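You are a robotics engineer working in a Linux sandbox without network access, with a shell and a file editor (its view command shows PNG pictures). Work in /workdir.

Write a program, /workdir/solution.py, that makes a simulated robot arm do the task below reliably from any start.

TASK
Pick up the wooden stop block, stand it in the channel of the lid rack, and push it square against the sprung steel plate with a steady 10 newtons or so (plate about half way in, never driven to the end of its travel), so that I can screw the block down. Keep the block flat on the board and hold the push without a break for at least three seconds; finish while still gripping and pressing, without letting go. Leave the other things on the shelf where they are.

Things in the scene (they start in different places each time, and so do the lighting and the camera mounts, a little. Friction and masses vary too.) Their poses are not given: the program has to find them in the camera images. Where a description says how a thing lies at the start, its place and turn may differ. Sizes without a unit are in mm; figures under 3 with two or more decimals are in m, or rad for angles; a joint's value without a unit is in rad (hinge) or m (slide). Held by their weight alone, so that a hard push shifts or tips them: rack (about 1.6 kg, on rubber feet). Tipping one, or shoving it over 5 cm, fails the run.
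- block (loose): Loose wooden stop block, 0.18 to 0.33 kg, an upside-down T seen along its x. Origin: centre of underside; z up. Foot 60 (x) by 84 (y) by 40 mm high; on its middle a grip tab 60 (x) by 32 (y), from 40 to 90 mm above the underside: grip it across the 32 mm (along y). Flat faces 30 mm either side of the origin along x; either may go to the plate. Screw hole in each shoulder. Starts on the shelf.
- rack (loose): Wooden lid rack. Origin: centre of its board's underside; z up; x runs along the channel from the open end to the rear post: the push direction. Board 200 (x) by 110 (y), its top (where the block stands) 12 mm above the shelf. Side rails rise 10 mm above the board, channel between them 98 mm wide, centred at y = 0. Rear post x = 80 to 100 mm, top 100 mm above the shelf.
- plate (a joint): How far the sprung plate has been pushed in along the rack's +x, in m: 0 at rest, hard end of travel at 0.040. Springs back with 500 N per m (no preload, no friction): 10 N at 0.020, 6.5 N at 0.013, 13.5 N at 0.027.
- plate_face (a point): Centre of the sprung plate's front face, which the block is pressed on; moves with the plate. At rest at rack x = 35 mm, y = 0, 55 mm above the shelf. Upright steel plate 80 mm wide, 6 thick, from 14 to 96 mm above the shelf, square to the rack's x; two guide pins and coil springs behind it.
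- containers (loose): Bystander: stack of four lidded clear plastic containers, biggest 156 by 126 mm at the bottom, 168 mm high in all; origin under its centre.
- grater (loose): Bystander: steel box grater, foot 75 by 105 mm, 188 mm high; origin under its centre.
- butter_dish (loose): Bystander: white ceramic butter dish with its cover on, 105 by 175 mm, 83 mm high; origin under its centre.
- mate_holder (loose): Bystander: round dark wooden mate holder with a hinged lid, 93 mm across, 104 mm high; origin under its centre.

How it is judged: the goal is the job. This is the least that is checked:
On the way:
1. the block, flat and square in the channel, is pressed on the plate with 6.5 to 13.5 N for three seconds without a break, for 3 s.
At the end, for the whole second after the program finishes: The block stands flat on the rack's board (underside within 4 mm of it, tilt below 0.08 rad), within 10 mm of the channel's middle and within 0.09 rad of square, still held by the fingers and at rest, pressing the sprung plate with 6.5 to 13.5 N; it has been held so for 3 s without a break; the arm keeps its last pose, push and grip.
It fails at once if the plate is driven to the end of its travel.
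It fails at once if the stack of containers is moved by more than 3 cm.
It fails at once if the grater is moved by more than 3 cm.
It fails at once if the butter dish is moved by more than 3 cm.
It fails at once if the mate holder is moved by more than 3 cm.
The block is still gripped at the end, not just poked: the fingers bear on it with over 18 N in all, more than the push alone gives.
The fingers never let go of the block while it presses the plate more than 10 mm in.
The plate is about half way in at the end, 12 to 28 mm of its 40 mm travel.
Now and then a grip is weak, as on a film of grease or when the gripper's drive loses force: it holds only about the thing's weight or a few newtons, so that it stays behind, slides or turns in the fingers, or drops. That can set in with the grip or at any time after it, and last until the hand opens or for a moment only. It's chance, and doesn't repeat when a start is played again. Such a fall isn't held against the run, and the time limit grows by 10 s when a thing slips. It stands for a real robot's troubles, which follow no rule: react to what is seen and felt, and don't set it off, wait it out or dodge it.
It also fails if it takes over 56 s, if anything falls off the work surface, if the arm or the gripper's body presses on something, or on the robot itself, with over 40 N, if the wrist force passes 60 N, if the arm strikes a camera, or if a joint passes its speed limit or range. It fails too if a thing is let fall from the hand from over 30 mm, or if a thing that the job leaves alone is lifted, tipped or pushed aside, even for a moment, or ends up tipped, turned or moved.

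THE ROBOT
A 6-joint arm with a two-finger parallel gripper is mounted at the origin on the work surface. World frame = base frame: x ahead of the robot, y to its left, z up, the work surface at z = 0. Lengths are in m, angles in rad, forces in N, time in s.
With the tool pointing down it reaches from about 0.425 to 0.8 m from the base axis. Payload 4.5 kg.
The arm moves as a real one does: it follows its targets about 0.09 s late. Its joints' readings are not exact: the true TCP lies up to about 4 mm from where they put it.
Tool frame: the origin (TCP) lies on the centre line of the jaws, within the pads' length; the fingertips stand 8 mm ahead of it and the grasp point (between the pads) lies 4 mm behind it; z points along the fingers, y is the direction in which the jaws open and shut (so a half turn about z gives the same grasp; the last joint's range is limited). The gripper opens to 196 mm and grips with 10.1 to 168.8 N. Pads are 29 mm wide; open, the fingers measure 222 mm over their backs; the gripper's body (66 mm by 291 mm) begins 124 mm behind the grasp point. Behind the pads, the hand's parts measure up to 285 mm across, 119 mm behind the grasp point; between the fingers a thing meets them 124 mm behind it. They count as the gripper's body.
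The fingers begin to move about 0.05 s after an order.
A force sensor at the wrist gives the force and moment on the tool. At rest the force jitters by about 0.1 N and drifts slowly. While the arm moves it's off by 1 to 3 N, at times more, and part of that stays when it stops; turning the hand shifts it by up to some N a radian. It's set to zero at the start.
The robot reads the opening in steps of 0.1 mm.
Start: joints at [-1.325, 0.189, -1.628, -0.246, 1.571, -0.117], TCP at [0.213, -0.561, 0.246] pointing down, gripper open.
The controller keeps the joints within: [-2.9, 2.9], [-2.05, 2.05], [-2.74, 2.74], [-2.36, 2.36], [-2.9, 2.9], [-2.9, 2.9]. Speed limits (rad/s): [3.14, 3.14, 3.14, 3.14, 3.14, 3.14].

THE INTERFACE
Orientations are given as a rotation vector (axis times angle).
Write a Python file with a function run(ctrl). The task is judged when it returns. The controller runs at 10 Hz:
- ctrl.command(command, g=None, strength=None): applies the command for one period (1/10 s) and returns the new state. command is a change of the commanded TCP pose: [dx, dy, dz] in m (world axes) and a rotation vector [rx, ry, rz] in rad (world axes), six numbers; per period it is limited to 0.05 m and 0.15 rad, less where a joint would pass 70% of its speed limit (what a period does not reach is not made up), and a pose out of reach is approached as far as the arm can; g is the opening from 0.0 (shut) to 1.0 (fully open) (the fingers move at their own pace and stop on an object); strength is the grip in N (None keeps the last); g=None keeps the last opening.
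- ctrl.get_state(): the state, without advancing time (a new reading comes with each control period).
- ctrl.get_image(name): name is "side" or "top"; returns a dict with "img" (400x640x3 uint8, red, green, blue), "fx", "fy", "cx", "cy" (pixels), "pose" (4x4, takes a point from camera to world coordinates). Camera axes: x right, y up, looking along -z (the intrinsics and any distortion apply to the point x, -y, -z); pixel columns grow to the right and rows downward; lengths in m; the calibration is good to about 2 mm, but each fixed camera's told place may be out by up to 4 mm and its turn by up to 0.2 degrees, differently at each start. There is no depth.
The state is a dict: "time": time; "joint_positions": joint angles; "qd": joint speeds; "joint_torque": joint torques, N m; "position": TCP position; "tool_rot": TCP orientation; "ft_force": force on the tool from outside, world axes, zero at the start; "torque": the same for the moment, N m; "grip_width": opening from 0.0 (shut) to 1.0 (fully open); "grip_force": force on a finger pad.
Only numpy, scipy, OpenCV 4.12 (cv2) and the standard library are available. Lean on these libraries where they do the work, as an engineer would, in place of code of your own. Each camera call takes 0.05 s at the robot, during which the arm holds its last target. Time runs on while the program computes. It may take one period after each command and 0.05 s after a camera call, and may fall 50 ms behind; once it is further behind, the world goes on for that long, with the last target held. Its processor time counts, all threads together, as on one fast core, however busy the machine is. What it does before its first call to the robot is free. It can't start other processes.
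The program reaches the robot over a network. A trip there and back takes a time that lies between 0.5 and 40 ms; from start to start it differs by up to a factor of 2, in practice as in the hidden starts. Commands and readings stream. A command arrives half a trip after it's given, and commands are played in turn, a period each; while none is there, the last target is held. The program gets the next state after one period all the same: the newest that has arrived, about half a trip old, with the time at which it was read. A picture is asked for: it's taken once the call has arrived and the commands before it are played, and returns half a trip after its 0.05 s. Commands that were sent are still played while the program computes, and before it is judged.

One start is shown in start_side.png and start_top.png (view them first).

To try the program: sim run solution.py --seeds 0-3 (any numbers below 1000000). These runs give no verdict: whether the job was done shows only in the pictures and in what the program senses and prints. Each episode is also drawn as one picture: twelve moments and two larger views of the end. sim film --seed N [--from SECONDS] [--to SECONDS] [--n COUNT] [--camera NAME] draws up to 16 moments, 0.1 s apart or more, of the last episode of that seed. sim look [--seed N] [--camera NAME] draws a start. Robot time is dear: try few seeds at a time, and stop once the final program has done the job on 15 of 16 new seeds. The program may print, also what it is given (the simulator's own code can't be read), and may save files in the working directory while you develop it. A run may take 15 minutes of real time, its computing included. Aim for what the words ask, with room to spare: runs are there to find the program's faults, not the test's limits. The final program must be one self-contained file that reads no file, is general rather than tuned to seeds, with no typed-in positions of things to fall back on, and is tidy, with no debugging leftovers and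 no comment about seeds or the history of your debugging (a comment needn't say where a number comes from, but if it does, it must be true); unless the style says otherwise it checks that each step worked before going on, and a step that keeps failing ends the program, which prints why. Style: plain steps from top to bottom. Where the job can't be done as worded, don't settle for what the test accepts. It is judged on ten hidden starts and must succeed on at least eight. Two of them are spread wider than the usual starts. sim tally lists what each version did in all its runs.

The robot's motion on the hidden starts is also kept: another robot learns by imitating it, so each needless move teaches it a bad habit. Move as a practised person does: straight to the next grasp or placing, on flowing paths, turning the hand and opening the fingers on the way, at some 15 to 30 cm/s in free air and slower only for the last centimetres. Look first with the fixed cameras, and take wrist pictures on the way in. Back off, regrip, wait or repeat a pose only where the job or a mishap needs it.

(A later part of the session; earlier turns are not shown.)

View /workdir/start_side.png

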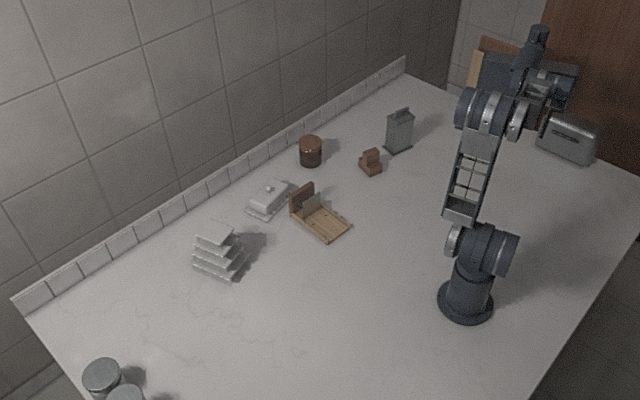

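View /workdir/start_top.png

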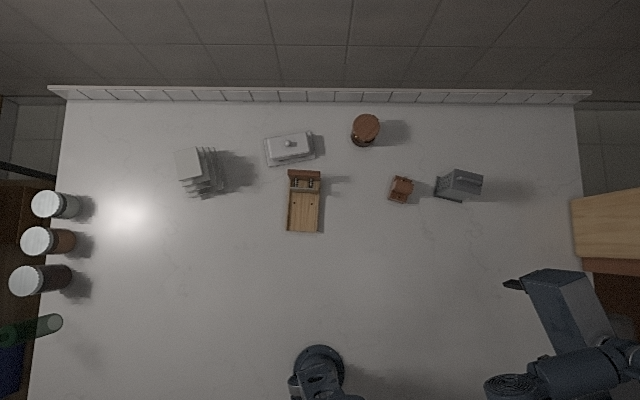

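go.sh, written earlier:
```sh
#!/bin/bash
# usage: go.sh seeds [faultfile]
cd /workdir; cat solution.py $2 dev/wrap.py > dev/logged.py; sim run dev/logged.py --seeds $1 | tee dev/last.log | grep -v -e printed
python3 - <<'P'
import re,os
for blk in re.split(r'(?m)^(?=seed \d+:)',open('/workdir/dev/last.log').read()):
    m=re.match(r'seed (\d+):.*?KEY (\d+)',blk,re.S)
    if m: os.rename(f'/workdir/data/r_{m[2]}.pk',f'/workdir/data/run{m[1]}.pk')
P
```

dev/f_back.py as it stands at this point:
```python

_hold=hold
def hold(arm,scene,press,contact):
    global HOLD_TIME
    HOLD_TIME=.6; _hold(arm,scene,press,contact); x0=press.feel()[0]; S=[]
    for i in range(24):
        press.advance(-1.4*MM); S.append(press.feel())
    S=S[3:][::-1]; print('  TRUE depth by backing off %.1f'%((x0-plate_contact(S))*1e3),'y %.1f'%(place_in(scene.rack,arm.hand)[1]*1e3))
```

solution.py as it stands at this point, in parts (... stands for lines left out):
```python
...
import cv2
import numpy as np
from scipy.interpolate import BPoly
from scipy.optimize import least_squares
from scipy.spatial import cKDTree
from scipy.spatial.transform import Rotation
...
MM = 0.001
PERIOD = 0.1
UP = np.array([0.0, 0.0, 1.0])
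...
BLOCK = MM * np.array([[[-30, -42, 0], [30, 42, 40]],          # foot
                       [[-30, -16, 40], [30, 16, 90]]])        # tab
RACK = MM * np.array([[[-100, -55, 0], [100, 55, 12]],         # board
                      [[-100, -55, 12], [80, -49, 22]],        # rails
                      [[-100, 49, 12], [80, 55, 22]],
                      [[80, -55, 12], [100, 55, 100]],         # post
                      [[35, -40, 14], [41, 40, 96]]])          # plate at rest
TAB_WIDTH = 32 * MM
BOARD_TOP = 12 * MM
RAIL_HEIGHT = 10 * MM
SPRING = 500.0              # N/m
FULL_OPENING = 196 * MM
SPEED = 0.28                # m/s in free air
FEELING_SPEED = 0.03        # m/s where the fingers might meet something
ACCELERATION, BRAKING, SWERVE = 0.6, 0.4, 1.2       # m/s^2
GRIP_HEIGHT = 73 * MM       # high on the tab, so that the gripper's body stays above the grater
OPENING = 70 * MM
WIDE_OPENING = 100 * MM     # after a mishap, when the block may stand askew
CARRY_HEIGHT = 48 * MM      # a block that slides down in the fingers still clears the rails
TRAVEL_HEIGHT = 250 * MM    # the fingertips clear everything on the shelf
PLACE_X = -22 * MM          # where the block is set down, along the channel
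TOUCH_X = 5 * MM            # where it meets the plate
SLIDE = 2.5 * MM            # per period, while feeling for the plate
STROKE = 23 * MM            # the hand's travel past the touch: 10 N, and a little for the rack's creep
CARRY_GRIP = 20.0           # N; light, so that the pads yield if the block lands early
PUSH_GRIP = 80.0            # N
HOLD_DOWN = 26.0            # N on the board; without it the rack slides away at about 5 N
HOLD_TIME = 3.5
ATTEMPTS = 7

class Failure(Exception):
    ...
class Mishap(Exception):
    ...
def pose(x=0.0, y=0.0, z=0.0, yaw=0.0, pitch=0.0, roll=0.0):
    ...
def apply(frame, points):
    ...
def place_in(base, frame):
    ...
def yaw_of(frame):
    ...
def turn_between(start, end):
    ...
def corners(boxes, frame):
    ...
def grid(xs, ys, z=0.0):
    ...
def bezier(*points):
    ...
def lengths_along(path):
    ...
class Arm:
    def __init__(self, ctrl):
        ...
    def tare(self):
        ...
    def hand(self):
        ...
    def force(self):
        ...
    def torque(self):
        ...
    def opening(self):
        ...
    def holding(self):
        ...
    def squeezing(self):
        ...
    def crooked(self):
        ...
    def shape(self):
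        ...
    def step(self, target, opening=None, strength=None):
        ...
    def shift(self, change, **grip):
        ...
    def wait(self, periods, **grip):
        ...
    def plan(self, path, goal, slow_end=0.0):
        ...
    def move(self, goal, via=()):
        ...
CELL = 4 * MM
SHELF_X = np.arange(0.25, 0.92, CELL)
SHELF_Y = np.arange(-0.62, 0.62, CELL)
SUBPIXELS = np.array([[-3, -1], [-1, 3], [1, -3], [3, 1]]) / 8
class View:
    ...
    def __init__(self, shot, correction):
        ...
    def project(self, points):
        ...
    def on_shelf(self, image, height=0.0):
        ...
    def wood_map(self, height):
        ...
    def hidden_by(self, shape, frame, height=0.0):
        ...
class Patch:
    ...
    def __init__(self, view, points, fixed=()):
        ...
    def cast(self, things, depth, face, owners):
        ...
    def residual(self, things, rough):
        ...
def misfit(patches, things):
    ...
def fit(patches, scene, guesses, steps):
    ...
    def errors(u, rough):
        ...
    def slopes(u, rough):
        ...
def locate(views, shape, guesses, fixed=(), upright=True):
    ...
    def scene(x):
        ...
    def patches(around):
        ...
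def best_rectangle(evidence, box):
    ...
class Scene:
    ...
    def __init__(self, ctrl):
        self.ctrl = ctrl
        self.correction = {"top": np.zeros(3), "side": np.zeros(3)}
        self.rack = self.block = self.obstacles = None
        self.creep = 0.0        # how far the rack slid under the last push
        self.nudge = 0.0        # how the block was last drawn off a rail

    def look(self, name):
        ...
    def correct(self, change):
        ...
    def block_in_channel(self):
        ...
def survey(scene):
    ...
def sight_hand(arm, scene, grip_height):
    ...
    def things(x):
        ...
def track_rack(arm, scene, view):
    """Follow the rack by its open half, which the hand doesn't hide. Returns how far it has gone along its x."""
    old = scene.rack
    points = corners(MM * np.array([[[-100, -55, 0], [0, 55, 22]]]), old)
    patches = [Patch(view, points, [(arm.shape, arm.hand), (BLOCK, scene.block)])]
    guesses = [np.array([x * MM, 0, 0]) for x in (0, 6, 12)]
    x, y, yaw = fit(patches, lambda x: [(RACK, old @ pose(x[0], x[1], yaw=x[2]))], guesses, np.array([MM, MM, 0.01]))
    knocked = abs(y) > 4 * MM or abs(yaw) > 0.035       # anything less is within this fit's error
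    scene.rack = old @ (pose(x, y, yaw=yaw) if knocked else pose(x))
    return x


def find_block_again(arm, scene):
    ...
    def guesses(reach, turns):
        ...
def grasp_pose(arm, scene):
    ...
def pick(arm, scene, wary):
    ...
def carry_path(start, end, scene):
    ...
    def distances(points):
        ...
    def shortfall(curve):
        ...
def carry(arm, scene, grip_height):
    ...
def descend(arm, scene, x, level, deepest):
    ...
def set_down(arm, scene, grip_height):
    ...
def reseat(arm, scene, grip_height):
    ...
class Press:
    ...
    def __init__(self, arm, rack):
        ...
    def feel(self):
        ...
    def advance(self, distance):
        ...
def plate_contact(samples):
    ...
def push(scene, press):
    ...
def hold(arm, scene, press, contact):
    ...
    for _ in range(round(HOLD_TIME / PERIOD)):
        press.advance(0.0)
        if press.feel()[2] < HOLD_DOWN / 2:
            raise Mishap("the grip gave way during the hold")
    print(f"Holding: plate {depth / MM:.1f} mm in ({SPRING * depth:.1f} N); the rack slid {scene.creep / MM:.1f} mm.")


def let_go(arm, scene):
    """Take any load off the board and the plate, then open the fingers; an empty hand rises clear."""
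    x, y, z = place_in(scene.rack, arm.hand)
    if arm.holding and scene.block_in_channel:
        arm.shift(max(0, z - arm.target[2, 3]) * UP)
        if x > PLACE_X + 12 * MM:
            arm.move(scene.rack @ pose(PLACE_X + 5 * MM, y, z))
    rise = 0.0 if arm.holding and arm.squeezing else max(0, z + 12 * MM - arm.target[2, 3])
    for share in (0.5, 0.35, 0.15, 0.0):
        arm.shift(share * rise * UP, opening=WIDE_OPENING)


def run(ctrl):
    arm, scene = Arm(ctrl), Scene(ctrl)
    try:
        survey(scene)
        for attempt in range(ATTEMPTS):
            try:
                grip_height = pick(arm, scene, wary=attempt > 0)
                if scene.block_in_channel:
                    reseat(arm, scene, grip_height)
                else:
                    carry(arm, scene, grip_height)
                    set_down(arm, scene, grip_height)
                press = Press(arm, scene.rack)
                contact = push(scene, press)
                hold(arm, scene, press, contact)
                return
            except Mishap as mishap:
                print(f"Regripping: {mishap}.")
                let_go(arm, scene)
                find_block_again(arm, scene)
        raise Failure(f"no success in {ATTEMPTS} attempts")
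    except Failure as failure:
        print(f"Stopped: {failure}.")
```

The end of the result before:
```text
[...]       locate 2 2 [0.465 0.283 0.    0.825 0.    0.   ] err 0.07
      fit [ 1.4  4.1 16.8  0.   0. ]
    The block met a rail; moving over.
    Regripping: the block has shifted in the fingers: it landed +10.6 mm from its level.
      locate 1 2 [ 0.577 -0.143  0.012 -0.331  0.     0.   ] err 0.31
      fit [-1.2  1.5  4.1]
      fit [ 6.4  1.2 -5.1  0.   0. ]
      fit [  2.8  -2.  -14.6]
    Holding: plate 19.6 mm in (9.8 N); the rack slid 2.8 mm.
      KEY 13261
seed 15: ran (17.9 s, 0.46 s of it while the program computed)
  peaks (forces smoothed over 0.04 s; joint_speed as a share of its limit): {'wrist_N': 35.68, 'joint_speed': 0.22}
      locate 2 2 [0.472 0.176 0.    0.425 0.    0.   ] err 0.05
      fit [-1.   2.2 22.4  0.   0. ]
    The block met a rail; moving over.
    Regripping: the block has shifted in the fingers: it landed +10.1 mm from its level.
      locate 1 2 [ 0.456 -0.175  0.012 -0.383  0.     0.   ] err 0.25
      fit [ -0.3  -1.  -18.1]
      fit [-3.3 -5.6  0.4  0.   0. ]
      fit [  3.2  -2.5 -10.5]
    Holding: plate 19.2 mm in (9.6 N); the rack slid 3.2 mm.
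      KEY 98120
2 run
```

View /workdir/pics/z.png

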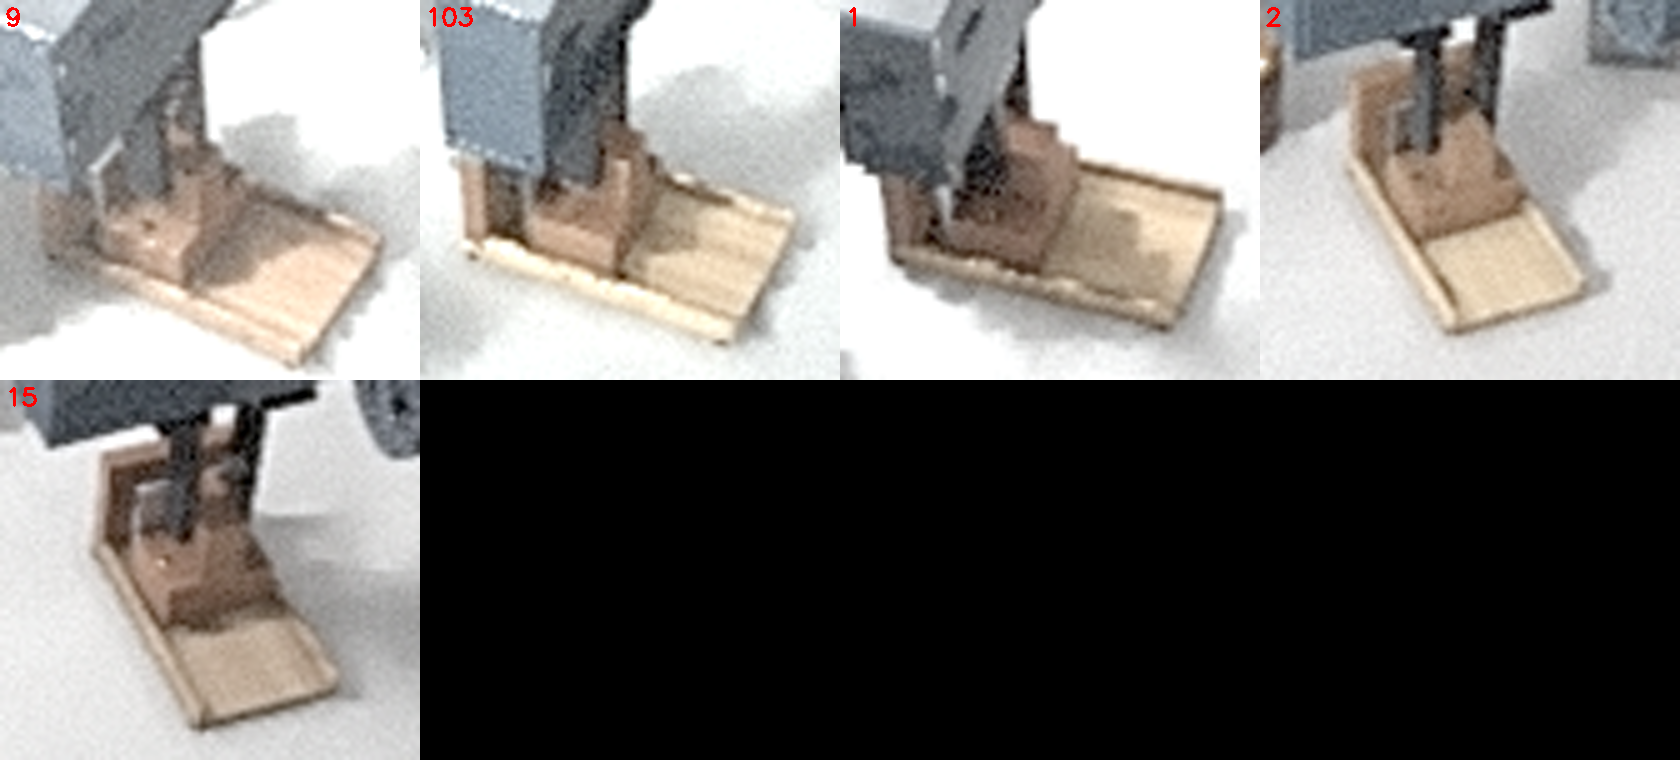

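```bash
cd /workdir; sed -i 's/knocked = abs(y) > 4 \* MM/knocked = abs(y) > 5 * MM/' solution.py; awk 'length>120' solution.py; sim run solution.py --seeds 2000-2007 | tee dev/final1.log | grep -v printed
```

```text
seed 2000: ran (13.91 s, 0.33 s of it while the program computed)
  peaks (forces smoothed over 0.04 s; joint_speed as a share of its limit): {'wrist_N': 35.12, 'joint_speed': 0.28}
    Holding: plate 16.3 mm in (8.1 N); the rack slid 5.9 mm.
seed 2001: ran (13.74 s, 0.31 s of it while the program computed)
  peaks (forces smoothed over 0.04 s; joint_speed as a share of its limit): {'wrist_N': 31.09, 'joint_speed': 0.24}
    Holding: plate 15.1 mm in (7.6 N); the rack slid 7.3 mm.
seed 2002: ran (14.33 s, 0.42 s of it while the program computed)
  peaks (forces smoothed over 0.04 s; joint_speed as a share of its limit): {'wrist_N': 35.58, 'joint_speed': 0.39}
    Holding: plate 21.9 mm in (11.0 N); the rack slid -0.2 mm.
seed 2003: ran (14.08 s, 0.4 s of it while the program computed)
  peaks (forces smoothed over 0.04 s; joint_speed as a share of its limit): {'wrist_N': 32.17, 'joint_speed': 0.27}
    Holding: plate 18.9 mm in (9.4 N); the rack slid 3.3 mm.
seed 2004: ran (13.72 s, 0.42 s of it while the program computed)
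  peaks (forces smoothed over 0.04 s; joint_speed as a share of its limit): {'wrist_N': 35.66, 'joint_speed': 0.2}
    Holding: plate 21.3 mm in (10.6 N); the rack slid 0.6 mm.
seed 2005: ran (16.32 s, 0.35 s of it while the program computed)
  peaks (forces smoothed over 0.04 s; joint_speed as a share of its limit): {'wrist_N': 33.48, 'joint_speed': 0.23}
    Holding: plate 20.5 mm in (10.3 N); the rack slid 0.5 mm.
seed 2006: ran (15.67 s, 0.44 s of it while the program computed)
  peaks (forces smoothed over 0.04 s; joint_speed as a share of its limit): {'wrist_N': 33.08, 'joint_speed': 0.57}
    Holding: plate 21.8 mm in (10.9 N); the rack slid 0.4 mm.
seed 2007: ran (13.86 s, 0.33 s of it while the program computed)
  peaks (forces smoothed over 0.04 s; joint_speed as a share of its limit): {'wrist_N': 33.08, 'joint_speed': 0.21}
    Holding: plate 19.5 mm in (9.8 N); the rack slid 2.9 mm.
seed 2000 drawn, picture: /workdir/pics/film_107_2000.png
seed 2001 drawn, picture: /workdir/pics/film_107_2001.png
seed 2002 drawn, picture: /workdir/pics/film_107_2002.png
seed 2003 drawn, picture: /workdir/pics/film_107_2003.png
seed 2004 drawn, picture: /workdir/pics/film_107_2004.png
seed 2005 drawn, picture: /workdir/pics/film_107_2005.png
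seed 2006 drawn, picture: /workdir/pics/film_107_2006.png
seed 2007 drawn, picture: /workdir/pics/film_107_2007.png
8 run
```

```bash
cd /workdir; cat > dev/stroke.py <<'E'
import numpy as np
from scipy.ndimage import gaussian_filter1d as G
dt=2e-4
def sim(cmds,mr,mb,N=31,m=1.6):
    c=np.r_[[cmds[0]]*3,cmds,[cmds[-1]]*4]*1e-3; t=np.arange(0,(len(c)-1)*.1,dt); h=G(np.interp(t,np.arange(len(c))*.1,c),.037/dt); v=np.gradient(h,dt)
    x=u=0
    for hi,vi in zip(h,v):
        F=500*max(0,hi-x)+mb*N*np.tanh((vi-u)/1e-3); cap=mr*(m*9.81+N)
        if u>1e-5 or F>cap: u=max(0,u+dt*(F-cap)/m)
        x+=u*dt
    return (h[-1]-x)*1e3,x*1e3
for name,c in {'now':[0,2.25,4.75,7.25,9.75,22.3],'early':[0,1.25,2.75,4.25,5.75,22.3],'early24':[0,1.25,2.75,4.25,5.75,24],'early+sharp':[0,1.25,2.75,4.25,5.75,26,22.3],'now+sharp':[0,2.25,4.75,7.25,9.75,26,22.3],'full':[0,22.3],'full24':[0,24],'full+sharp':[0,27,22.3],'from-5':[-5,22.3]}.items():
    print('%-12s'%name,['%.1f/%.1f'%sim(c,*k) for k in ((.27,.29),(.28,.27),(.29,.24),(.31,.22),(.4,.25))])
E
python3 dev/stroke.py
```

```text
now          ['11.6/10.7', '15.0/7.3', '17.6/4.7', '19.7/2.6', '22.3/0.0']
early        ['14.5/7.8', '16.4/5.9', '18.3/4.0', '19.9/2.4', '22.3/0.0']
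early24      ['15.2/8.8', '17.2/6.8', '19.2/4.8', '20.9/3.1', '23.5/0.5']
early+sharp  ['14.2/8.1', '16.1/6.2', '18.1/4.2', '19.8/2.5', '22.1/0.2']
now+sharp    ['11.1/11.2', '14.5/7.8', '17.3/5.0', '19.4/2.9', '22.0/0.3']
full         ['15.9/6.4', '17.3/5.0', '18.8/3.5', '20.2/2.1', '22.3/0.0']
full24       ['16.8/7.2', '18.2/5.8', '19.7/4.3', '21.2/2.8', '23.6/0.4']
full+sharp   ['15.7/6.6', '17.1/5.2', '18.6/3.7', '20.0/2.3', '22.0/0.3']
from-5       ['16.5/5.8', '17.7/4.6', '19.0/3.3', '20.3/2.0', '22.3/0.0']
```

```bash
cd /workdir; cat > dev/t16.py <<'E'
import sys,pickle,glob,itertools; sys.path.insert(0,'/workdir')
from solution import *
o=[];e=[]
for f in glob.glob('/workdir/data/run*.pk')+glob.glob('/workdir/data/keep/*.pk'):
    log,_,_=pickle.load(open(f,'rb')); f0=None
    for tag,g in itertools.groupby(log,lambda l:l['tag']):
        g=list(g)
        if tag in('pick','carry'): f0=g[-1]['ft_force']
        if tag!='push': continue
        k=[i for i,l in enumerate(g) if np.linalg.norm(l['d'][:2])>.008]
        if not k: continue
        R=g[0]['rack']; S=[(apply(np.linalg.inv(R),l['position'])[0],-(l['ft_force']-f0)@R[:3,0],(l['ft_force']-f0)[2]) for l in g[3:k[0]]]
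        c=plate_contact(S); o.append(max([S[n-1][0]-plate_contact(S[:n]) for n in range(3,len(S)) if S[n-1][0]<c]+[0])*1e3); e.append(c*1e3)
print(len(o),np.sort(o).round(1),np.sort(e).round(0))
E
python3 dev/t16.py
```

```text
39 [0.  0.  0.  0.  0.  0.  0.  0.1 0.1 0.2 0.2 0.3 0.3 0.3 0.3 0.3 0.3 0.3
 0.3 0.3 0.4 0.5 0.6 0.7 0.7 0.8 0.8 1.1 1.1 1.1 1.1 1.1 1.2 1.2 1.4 1.4
 1.6 1.9 1.9] [-15.  -5.  -5.  -3.  -2.  -1.  -1.   0.   1.   2.   3.   3.   3.   3.
   3.   4.   4.   4.   4.   5.   5.   5.   5.   5.   6.   6.   8.   8.
   8.   9.   9.   9.   9.   9.  10.  10.  10.  10.  14.]
```

```bash
cd /workdir; python3 - <<'E'
s=open('solution.py').read()
def rep(a,b):
    global s
    assert s.count(a)==1,a
    s=s.replace(a,b)
a=s.index("def push("); b=s.index("def let_go(")
s=s[:a]+'''def feel_for_plate(press):
    """Slide the block along the channel until the spring is felt. Returns the hand's place at contact."""
    for share in (0, 0.6, 1):
        press.advance(share * SLIDE)
    samples = []
    while True:
        press.advance(SLIDE)
        samples.append(press.feel())
        contact, x = plate_contact(samples), samples[-1][0]
        if (x - contact > 4.5 * MM and len(samples) > 4) or x > TOUCH_X + 18 * MM:
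            break
    if not samples[1][0] < contact < TOUCH_X + 12 * MM:
        raise Mishap("the plate was not felt where it should be")
    return contact


def drive_plate_in(arm, scene, press, contact):
    """Push the plate half way in. Returns how far in it is: the hand's travel, less the rack's.

    The rack's feet can barely hold 10 N plus the sliding block's friction, but its inertia can, for one
    brisk stroke. Once the block stands still, that friction helps to hold the rack.
    """
    stroke = contact + STROKE - press.feel()[0] - SLIDE         # the moving hand is a period behind its target
    for attempt in range(3):
        for distance in (stroke, 0, 0, 0):
            press.advance(distance)
        travel = press.feel()[0] - contact
        scene.block = scene.rack @ pose(TOUCH_X + travel, 0, BOARD_TOP)
        creep = track_rack(arm, scene, scene.look("side"))
        depth = travel - creep
        print(f"The plate is {depth / MM:.1f} mm in; the rack slid {creep / MM:.1f} mm.")
        if depth > 25.5 * MM:
            raise Mishap("the plate is too far in")
        if depth > (16.5 if attempt == 0 else 15) * MM:
            return depth
        if attempt < 2:
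            # A slippery rack: draw back to the plate, and take a longer, faster stroke.
            for share in (0.15, 0.35, 0.35, 0.15, 0):
                press.advance(-share * depth)
            contact += creep
            stroke = contact + STROKE + min(creep / 2, 4 * MM) - press.feel()[0]
    raise Failure("the rack slides away before the plate is half way in")


def hold(press):
    for _ in range(round(HOLD_TIME / PERIOD)):
        press.advance(0.0)
        if press.feel()[2] < HOLD_DOWN / 2:
            raise Mishap("the grip gave way during the hold")


'''+s[b:]
rep('''                contact = push(scene, press)
                hold(arm, scene, press, contact)
''','''                contact = feel_for_plate(press)
                depth = drive_plate_in(arm, scene, press, contact)
                hold(press)
                print(f"Done: still gripping, and pressing the plate with about {SPRING * depth:.1f} N.")
''')
rep("        self.creep = 0.0        # how far the rack slid under the last push\n","")
rep("SLIDE = 2.5 * MM ","SLIDE = 2.0 * MM ")
rep("STROKE = 23 * MM ","STROKE = 24 * MM ")
rep("for x in (0, 6, 12)]","for x in (0, 5, 10, 15)]")
open('solution.py','w').write(s)
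E
cat > dev/f_back.py <<'E'

def hold(press):
    for i in range(5): press.advance(0.)
    x0=press.feel()[0]; S=[]
    for i in range(24):
        press.advance(-1.4*MM); S.append(press.feel())
    print('  TRUE depth by backing off %.1f'%((x0-plate_contact(S[3:][::-1]))*1e3))
E
cp dev/f_back.py dev/f_back2.py; cat >> dev/f_back2.py <<'E'
_tr=track_rack; _n=[]
def track_rack(*a):
    return _tr(*a)
E
dev/go.sh 2000,2001,2002 dev/f_back.py | grep -v -e locate -e drawn
sed 's/(16.5 if attempt == 0/(19.5 if attempt == 0/' solution.py | cat - dev/f_back.py > dev/restroke.py; sim run dev/restroke.py --seeds 2001 | grep -v drawn
```

```text
seed 2000: ran (14.88 s, 0.43 s of it while the program computed)
  peaks (forces smoothed over 0.04 s; joint_speed as a share of its limit): {'wrist_N': 36.19, 'joint_speed': 0.28}
      fit [ 0.9  4.6 -0.4  0.   0. ]
    Regripping: the block has shifted in the fingers: it landed +5.3 mm from its level.
      fit [ 0.4 -1.3 -7.7]
      fit [-0.5 -1.5  1.2  0.   0. ]
      fit [ 5.3 -1.3 -0.6]
    The plate is 17.9 mm in; the rack slid 5.3 mm.
      TRUE depth by backing off 18.5
    Done: still gripping, and pressing the plate with about 9.0 N.
      KEY 97868
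seed 2001: ran (14.57 s, 0.32 s of it while the program computed)
  peaks (forces smoothed over 0.04 s; joint_speed as a share of its limit): {'wrist_N': 30.96, 'joint_speed': 0.24}
      fit [ 1.7  5.3 -3.   0.   0. ]
      fit [  7.9  -1.3 -17. ]
    The plate is 15.4 mm in; the rack slid 7.9 mm.
      fit [ 8.5 -1.1 10.4]
    The plate is 17.3 mm in; the rack slid 8.5 mm.
      TRUE depth by backing off 18.2
    Done: still gripping, and pressing the plate with about 8.7 N.
      KEY 91973
seed 2002: ran (14.02 s, 0.38 s of it while the program computed)
  peaks (forces smoothed over 0.04 s; joint_speed as a share of its limit): {'wrist_N': 36.36, 'joint_speed': 0.39}
      fit [-1.5  4.4 -4.3  0.   0. ]
      fit [-0.1 -2.3 -8.2]
    The plate is 22.8 mm in; the rack slid -0.1 mm.
      TRUE depth by backing off 21.3
    Done: still gripping, and pressing the plate with about 11.4 N.
      KEY 4612
3 run
seed 2001: ran (14.42 s, 0.3 s of it while the program computed)
  peaks (forces smoothed over 0.04 s; joint_speed as a share of its limit): {'wrist_N': 30.97, 'joint_speed': 0.24}
  printed:
    The plate is 15.6 mm in; the rack slid 7.7 mm.
    The plate is 18.2 mm in; the rack slid 7.6 mm.
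      TRUE depth by backing off 18.0
    Done: still gripping, and pressing the plate with about 9.1 N.
1 run
```

```bash
cd /workdir; sim run solution.py --seeds 3000-3007 | tee dev/final1.log | grep -v -e printed -e drawn
```

```text
seed 3000: ran (15.13 s, 0.37 s of it while the program computed)
  peaks (forces smoothed over 0.04 s; joint_speed as a share of its limit): {'wrist_N': 35.77, 'joint_speed': 0.41}
    The plate is 23.6 mm in; the rack slid -1.1 mm.
    Done: still gripping, and pressing the plate with about 11.8 N.
seed 3001: ran (16.12 s, 0.43 s of it while the program computed)
  peaks (forces smoothed over 0.04 s; joint_speed as a share of its limit): {'wrist_N': 33.99, 'joint_speed': 0.33}
    The plate is 17.0 mm in; the rack slid 6.4 mm.
    Done: still gripping, and pressing the plate with about 8.5 N.
seed 3002: ran (14.07 s, 0.39 s of it while the program computed)
  peaks (forces smoothed over 0.04 s; joint_speed as a share of its limit): {'wrist_N': 38.55, 'joint_speed': 0.3}
    The plate is 23.1 mm in; the rack slid -0.4 mm.
    Done: still gripping, and pressing the plate with about 11.6 N.
seed 3003: ran (19.92 s, 0.57 s of it while the program computed)
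  peaks (forces smoothed over 0.04 s; joint_speed as a share of its limit): {'wrist_N': 37.74, 'joint_speed': 0.25}
    Regripping: the block slipped out of the fingers.
    Regripping: the block has shifted in the fingers: it landed +5.4 mm from its level.
    The plate is 20.1 mm in; the rack slid 2.8 mm.
    Done: still gripping, and pressing the plate with about 10.1 N.
seed 3004: ran (29.31 s, 2.12 s of it while the program computed)
  peaks (forces smoothed over 0.04 s; joint_speed as a share of its limit): {'wrist_N': 5.8, 'joint_speed': 0.45}
    Regripping: the fingers closed to 66 mm, not on the tab.
    Regripping: the block slipped while it was set down.
    Stopped: the arm can't reach the block.
seed 3005: ran (21.62 s, 1.84 s of it while the program computed)
  peaks (forces smoothed over 0.04 s; joint_speed as a share of its limit): {'wrist_N': 17.53, 'joint_speed': 0.46}
    The block met a rail; moving over.
    Regripping: the block has shifted in the fingers: it landed +8.8 mm from its level.
    Stopped: the arm can't reach the block.
seed 3006: ran (15.08 s, 0.37 s of it while the program computed)
  peaks (forces smoothed over 0.04 s; joint_speed as a share of its limit): {'wrist_N': 35.97, 'joint_speed': 0.34}
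    The plate is 22.4 mm in; the rack slid 0.5 mm.
    Done: still gripping, and pressing the plate with about 11.2 N.
seed 3007: ran (13.96 s, 0.37 s of it while the program computed)
  peaks (forces smoothed over 0.04 s; joint_speed as a share of its limit): {'wrist_N': 32.14, 'joint_speed': 0.3}
    The plate is 17.9 mm in; the rack slid 5.5 mm.
    Done: still gripping, and pressing the plate with about 9.0 N.
8 run
```

```bash
cd /workdir; grep -e '300[45] drawn' dev/final1.log; cp $(grep '3004 drawn' dev/final1.log | awk '{print $NF}') pics/a.png; cp $(grep '3005 drawn' dev/final1.log | awk '{print $NF}') pics/b.png
```

View /workdir/pics/a.png

View /workdir/pics/b.png

```text
seed 3004 drawn, picture: /workdir/pics/film_119_3004.png
seed 3005 drawn, picture: /workdir/pics/film_119_3005.png
```

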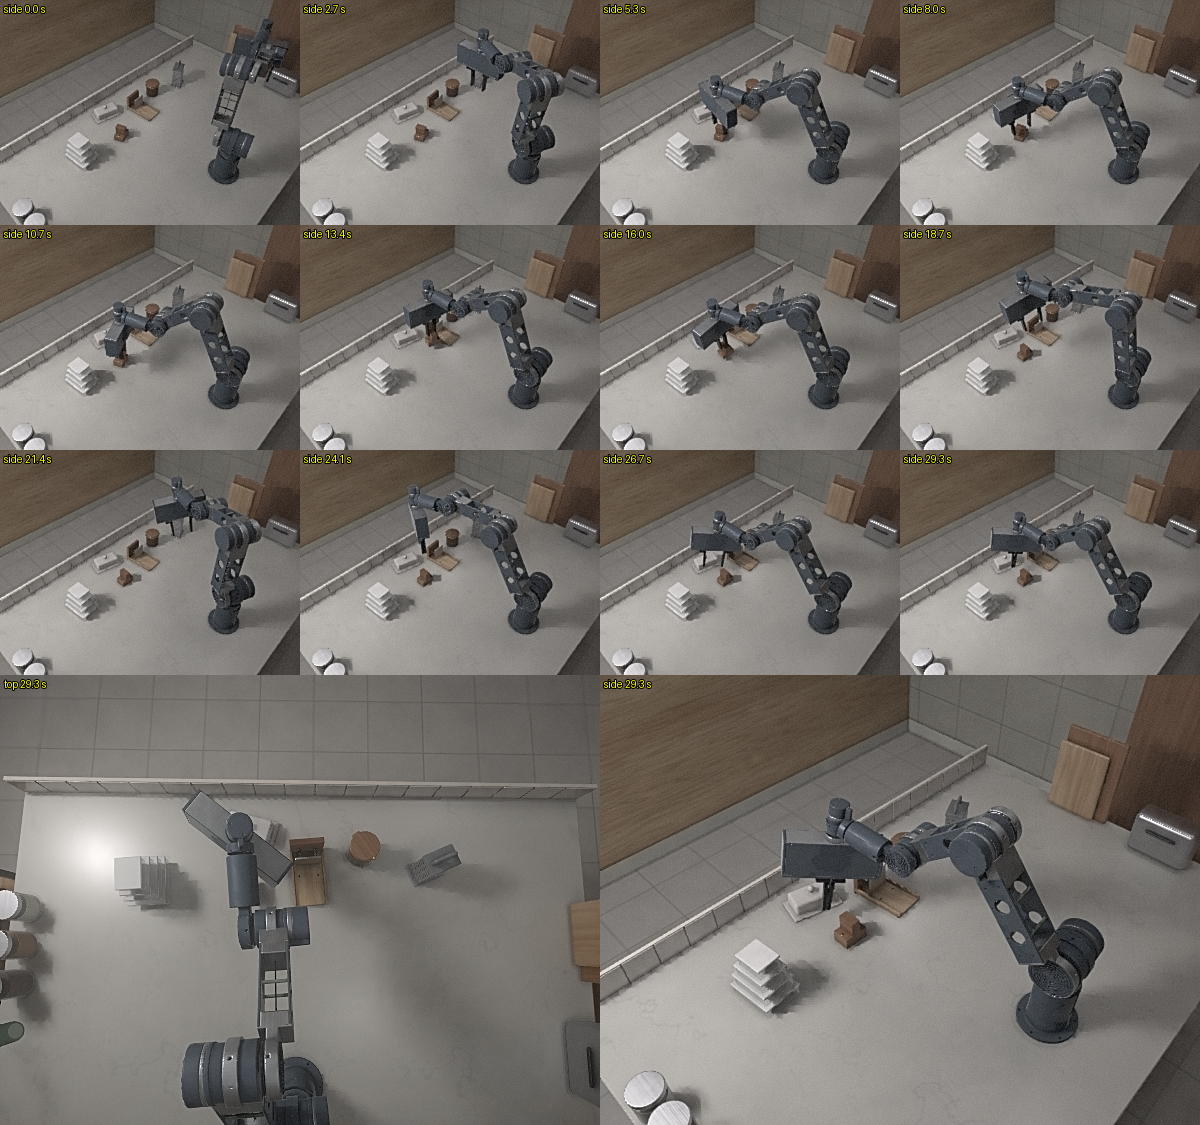

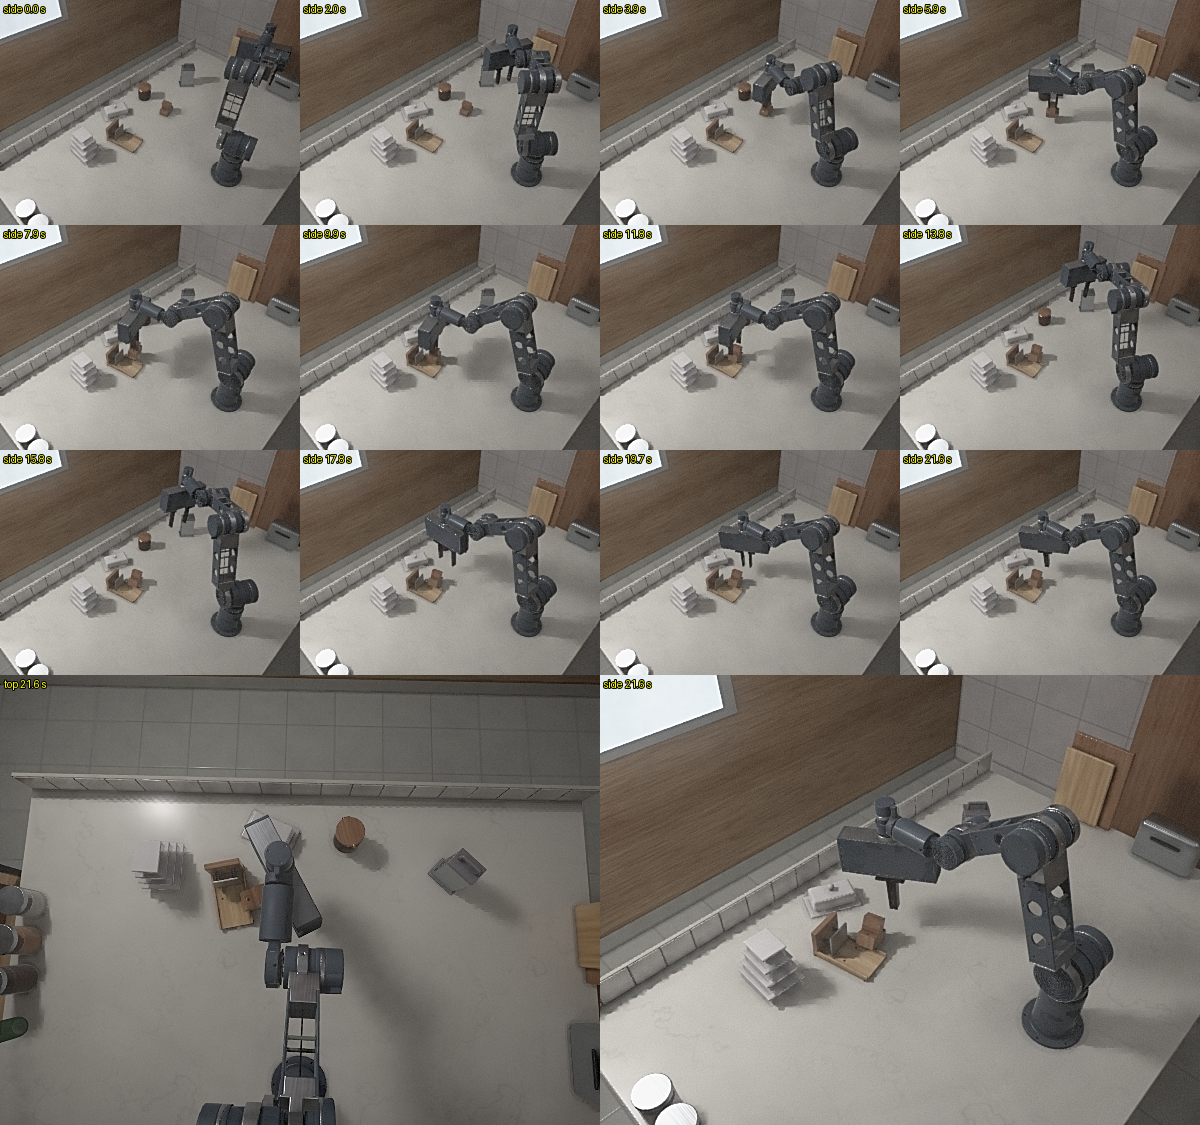

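```bash
cd /workdir; dev/go.sh 3004,3005 | grep -v drawn; python3 - <<'E'
import pickle,numpy as np
np.set_printoptions(precision=2,suppress=True,linewidth=200)
for sd in (3004,3005):
    log,shots,_=pickle.load(open(f'/workdir/data/run{sd}.pk','rb')); c=shots[0]['state']['position'].copy(); print(sd)
    for i,l in enumerate(log[:85]):
        e=c-l['position']; c=c+l['d'][:3]
        if i%3==0: print('%.1f'%l['time'],l['tag'],l['position']*1e3,e*1e3,'%.3f %.3f'%(np.linalg.norm(l['d'][:3]),l['d'][5]),l['joint_positions'])
E
```

```text
seed 3004: ran (29.4 s, 2.18 s of it while the program computed)
  peaks (forces smoothed over 0.04 s; joint_speed as a share of its limit): {'wrist_N': 5.73, 'joint_speed': 0.45}
      locate 1 5 [ 0.633 -0.039  0.     3.247  0.     0.   ] err 0.39
      locate 1 5 [ 0.658 -0.027  0.     3.246  0.     0.   ] err 0.69
      locate 2 2 [0.601 0.227 0.    1.382 0.    0.   ] err 0.24
      locate 2 2 [ 0.763 -0.21   0.     1.43   0.     0.   ] err 0.37
    Regripping: the fingers closed to 66 mm, not on the tab.
      locate 1 2 [0.581 0.223 0.    0.472 0.    0.   ] err 0.20
      fit [ 35.   -5.9 261. ]
      fit [-18.5   3.7  16.    0.    0. ]
    Regripping: the block slipped while it was set down.
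      locate 1 2 [ 0.673  0.038  0.012 -2.399  0.     0.   ] err 0.73
      locate 2 2 [ 0.731 -0.011  0.019 -0.258  0.187  0.339] err 0.60
      fit [  -3.8    6.9 -254.1]
    Stopped: the arm can't reach the block.
      KEY 32488
seed 3005: ran (28.22 s, 2.04 s of it while the program computed)
  peaks (forces smoothed over 0.04 s; joint_speed as a share of its limit): {'wrist_N': 28.01, 'joint_speed': 0.42}
      locate 1 5 [0.545 0.22  0.    3.386 0.    0.   ] err 0.36
      locate 1 5 [0.536 0.235 0.    3.366 0.    0.   ] err 0.49
      locate 2 2 [ 0.565 -0.136  0.     0.224  0.     0.   ] err 0.08
    Regripping: the block slipped out of the fingers.
      locate 1 2 [ 0.57  -0.137  0.     0.239  0.     0.   ] err 0.06
      fit [ -0.5  -2.8 -36.7]
      fit [ 2.3 -6.9  2.6  0.   0. ]
    Regripping: the block has shifted in the fingers: it landed +14.9 mm from its level.
      locate 1 2 [ 0.582  0.254  0.012 -2.527  0.     0.   ] err 0.55
      fit [  5.3   0.5 -35.7]
    Regripping: a finger came down on something.
      locate 1 2 [ 0.537  0.316  0.012 -2.929  0.     0.   ] err 0.42
      locate 2 2 [ 0.624  0.223  0.02  -1.414 -0.18  -0.066] err 0.45
      fit [  -4.     5.6 -139. ]
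    Stopped: the arm can't reach the block.
      KEY 30119
2 run
3004
0.8 pick [ 213.1  -560.33  245.67] [-0.24 -0.18  0.06] 0.003 0.000 [-1.32  0.19 -1.63 -0.25  1.57 -0.12]
1.1 pick [ 233.34 -540.3   246.07] [-1.66 -1.41 -0.34] 0.021 0.000 [-1.28  0.16 -1.66 -0.25  1.57 -0.07]
1.4 pick [ 283.89 -484.83  246.38] [-1.87 -1.58 -0.7 ] 0.028 -0.009 [-1.17  0.09 -1.75 -0.26  1.57  0.05]
1.6 pick [ 335.5  -419.23  246.17] [-1.77 -1.78 -0.72] 0.028 -0.018 [-1.03  0.02 -1.82 -0.27  1.57  0.23]
1.9 pick [ 382.46 -350.36  245.58] [-1.6  -1.89 -0.73] 0.028 -0.024 [-0.88 -0.03 -1.87 -0.27  1.57  0.43]
2.2 pick [ 425.03 -278.7   244.39] [-1.43 -1.99 -0.73] 0.028 -0.028 [-0.72 -0.05 -1.9  -0.27  1.57  0.67]
2.5 pick [ 463.36 -204.67  242.97] [-1.26 -2.1  -1.41] 0.028 -0.029 [-0.55 -0.06 -1.91 -0.28  1.57  0.92]
2.9 pick [ 497.   -128.5   239.04] [-0.48 -2.41 -0.91] 0.028 -0.028 [-0.39 -0.04 -1.9  -0.29  1.57  1.17]
3.1 pick [527.17 -51.17 233.56] [-0.22 -2.32 -0.89] 0.028 -0.024 [-0.23  0.01 -1.87 -0.31  1.57  1.41]
3.5 pick [553.42  27.31 224.74] [-0.   -2.24 -0.82] 0.028 -0.017 [-0.08  0.09 -1.82 -0.34  1.57  1.62]
3.8 pick [575.59 106.14 209.82] [ 0.12 -2.15 -0.71] 0.028 -0.008 [ 0.06  0.18 -1.76 -0.37  1.57  1.81]
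4.0 pick [592.7  181.36 179.97] [ 0.18 -1.53 -0.03] 0.028 0.000 [ 0.18  0.3  -1.71 -0.44  1.57  1.94]
4.3 pick [600.01 223.66 123.04] [ 0.27 -0.24 -1.  ] 0.018 0.000 [ 0.25  0.42 -1.74 -0.59  1.57  2.01]
4.7 pick [600.37 227.2   82.54] [ 0.34 -0.34 -1.65] 0.006 0.000 [ 0.25  0.49 -1.78 -0.71  1.57  2.01]
5.0 pick [600.83 227.18  74.49] [-0.13 -0.31 -1.49] 0.000 0.000 [ 0.25  0.51 -1.79 -0.73  1.57  2.01]
5.2 let_go [599.83 226.31  78.84] [0.87 0.56 0.89] 0.005 0.000 [ 0.25  0.5  -1.78 -0.71  1.57  2.01]
5.9 pick [600.73 226.33  87.1 ] [-0.02  0.54 -0.63] 0.000 0.000 [ 0.25  0.49 -1.78 -0.69  1.57  2.01]
6.2 pick [599.93 226.12  86.68] [-0.28  0.52 -0.94] 0.001 0.000 [ 0.25  0.49 -1.78 -0.69  1.57  2.01]
6.5 pick [598.11 225.68  85.32] [-0.11  0.59 -0.73] 0.001 0.046 [ 0.25  0.48 -1.79 -0.7   1.57  1.96]
6.8 pick [596.48 225.25  84.19] [-0.14  0.64 -0.75] 0.001 0.085 [ 0.25  0.48 -1.8  -0.71  1.57  1.78]
7.1 pick [594.87 224.84  83.09] [-0.19  0.69 -0.79] 0.001 0.111 [ 0.25  0.48 -1.8  -0.71  1.57  1.5 ]
7.4 pick [593.19 224.44  81.93] [-0.17  0.72 -0.77] 0.001 0.124 [ 0.25  0.48 -1.81 -0.72  1.57  1.15]
7.7 pick [591.57 224.    80.79] [-0.21  0.79 -0.79] 0.001 0.124 [ 0.25  0.48 -1.82 -0.73  1.57  0.77]
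8.0 pick [589.91 223.57  79.63] [-0.21  0.85 -0.77] 0.001 0.112 [ 0.25  0.48 -1.83 -0.73  1.57  0.41]
8.3 pick [588.21 223.28  78.46] [-0.16  0.76 -0.74] 0.001 0.087 [ 0.25  0.47 -1.84 -0.74  1.57  0.1 ]
8.6 pick [586.53 222.97  77.33] [-0.14  0.71 -0.76] 0.001 0.049 [ 0.25  0.47 -1.84 -0.75  1.57 -0.12]
8.9 pick [584.88 222.69  76.2 ] [-0.14  0.62 -0.78] 0.001 0.001 [ 0.25  0.47 -1.85 -0.75  1.57 -0.22]
9.2 pick [583.18 222.36  75.02] [-0.11  0.58 -0.74] 0.001 0.000 [ 0.25  0.47 -1.86 -0.76  1.57 -0.22]
9.5 pick [581.69 221.99  73.95] [-0.13  0.61 -0.72] 0.000 0.000 [ 0.25  0.47 -1.86 -0.76  1.57 -0.22]
3005
0.6 pick [ 213.02 -560.45  245.73] [-0.18 -0.08 -0.  ] 0.003 0.000 [-1.32  0.19 -1.63 -0.25  1.57 -0.12]
0.9 pick [ 233.21 -544.4   246.03] [-0.59 -0.2  -0.31] 0.020 0.009 [-1.28  0.17 -1.65 -0.25  1.57 -0.08]
1.2 pick [ 286.93 -496.91  246.2 ] [-0.35  0.24 -0.66] 0.027 0.057 [-1.17  0.12 -1.71 -0.26  1.57 -0.04]
1.5 pick [ 344.11 -438.88  245.23] [-0.34  0.18 -0.68] 0.027 0.087 [-1.03  0.08 -1.76 -0.27  1.57 -0.11]
1.8 pick [ 397.71 -377.76  242.58] [-0.24  0.23 -0.72] 0.027 0.101 [-0.89  0.06 -1.79 -0.28  1.57 -0.24]
2.1 pick [ 448.1  -314.22  237.85] [-0.19  0.37 -1.77] 0.027 0.098 [-0.74  0.05 -1.81 -0.3   1.57 -0.4 ]
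2.4 pick [ 495.16 -248.95  226.23] [-0.16  0.46 -1.94] 0.027 0.079 [-0.59  0.08 -1.82 -0.34  1.57 -0.53]
2.7 pick [ 537.41 -184.86  200.24] [-0.23  0.72 -1.83] 0.027 0.043 [-0.46  0.15 -1.84 -0.42  1.57 -0.6 ]
3.0 pick [ 562.65 -142.14  142.69] [-0.09  0.6  -2.49] 0.021 0.000 [-0.37  0.25 -1.92 -0.6   1.57 -0.59]
3.3 pick [ 565.58 -136.2    92.2 ] [-0.15 -0.14 -2.27] 0.009 0.000 [-0.36  0.35 -1.98 -0.77  1.57 -0.58]
3.6 pick [ 565.73 -136.17   74.54] [-0.26 -0.1  -1.54] 0.000 0.000 [-0.36  0.39 -2.01 -0.82  1.57 -0.58]
3.9 carry [ 565.9  -136.32   74.23] [-0.44  0.05 -1.23] 0.001 0.000 [-0.36  0.39 -2.01 -0.82  1.57 -0.58]
4.2 carry [ 564.83 -136.28   76.62] [0.67 0.17 0.34] 0.003 0.000 [-0.36  0.38 -2.   -0.81  1.57 -0.58]
4.5 carry [ 565.84 -134.51   89.23] [ 0.06  0.75 -0.76] 0.006 -0.016 [-0.35  0.35 -1.99 -0.77  1.57 -0.57]
4.8 carry [ 567.91 -125.08  106.33] [-0.36  0.98 -0.97] 0.004 0.000 [-0.34  0.32 -1.97 -0.72  1.57 -0.48]
5.1 let_go [ 568.14 -120.96  116.4 ] [ 0.    0.41 -0.42] 0.004 0.000 [-0.33  0.3  -1.95 -0.68  1.57 -0.47]
5.7 pick [ 568.33 -121.04  122.77] [-0.19  0.48 -0.91] 0.003 0.000 [-0.33  0.29 -1.94 -0.66  1.57 -0.47]
6.0 pick [ 570.31 -133.87  116.76] [-0.74 -0.05 -2.05] 0.003 0.006 [-0.35  0.31 -1.94 -0.68  1.57 -0.49]
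6.3 pick [ 570.08 -136.16  106.81] [-0.3   0.3  -0.91] 0.003 0.011 [-0.35  0.33 -1.95 -0.71  1.57 -0.52]
6.6 pick [ 570.02 -136.88   98.16] [-0.16  0.3  -0.74] 0.003 0.012 [-0.36  0.35 -1.96 -0.74  1.57 -0.55]
6.9 pick [ 570.02 -137.18   89.62] [-0.13  0.32 -0.72] 0.003 0.006 [-0.36  0.36 -1.97 -0.77  1.57 -0.59]
7.2 pick [ 570.05 -137.26   81.11] [-0.15  0.32 -0.72] 0.003 0.000 [-0.36  0.38 -1.98 -0.79  1.57 -0.6 ]
7.5 pick [ 569.9  -137.3    73.83] [ 0.    0.35 -0.83] 0.000 0.000 [-0.36  0.4  -1.99 -0.82  1.57 -0.6 ]
7.8 pick [ 569.97 -137.34   73.69] [-0.07  0.39 -0.69] 0.000 0.000 [-0.36  0.4  -1.99 -0.82  1.57 -0.6 ]
8.1 carry [ 569.6  -137.36   73.7 ] [0.3  0.42 0.22] 0.001 0.000 [-0.36  0.4  -1.99 -0.82  1.57 -0.6 ]
8.4 carry [ 569.64 -137.19   80.63] [ 0.35  0.79 -0.34] 0.004 0.000 [-0.36  0.38 -1.98 -0.79  1.57 -0.6 ]
8.7 carry [ 570.74 -132.31   95.43] [-0.03  0.48 -0.84] 0.007 0.030 [-0.35  0.35 -1.97 -0.75  1.57 -0.61]
9.0 carry [ 573.22 -117.33  112.98] [-0.2   0.37 -0.86] 0.009 0.064 [-0.32  0.32 -1.94 -0.69  1.57 -0.71]
9.3 carry [577.12 -90.93 122.54] [-0.23  0.56 -0.93] 0.010 0.090 [-0.28  0.3  -1.93 -0.66  1.57 -0.88]
```

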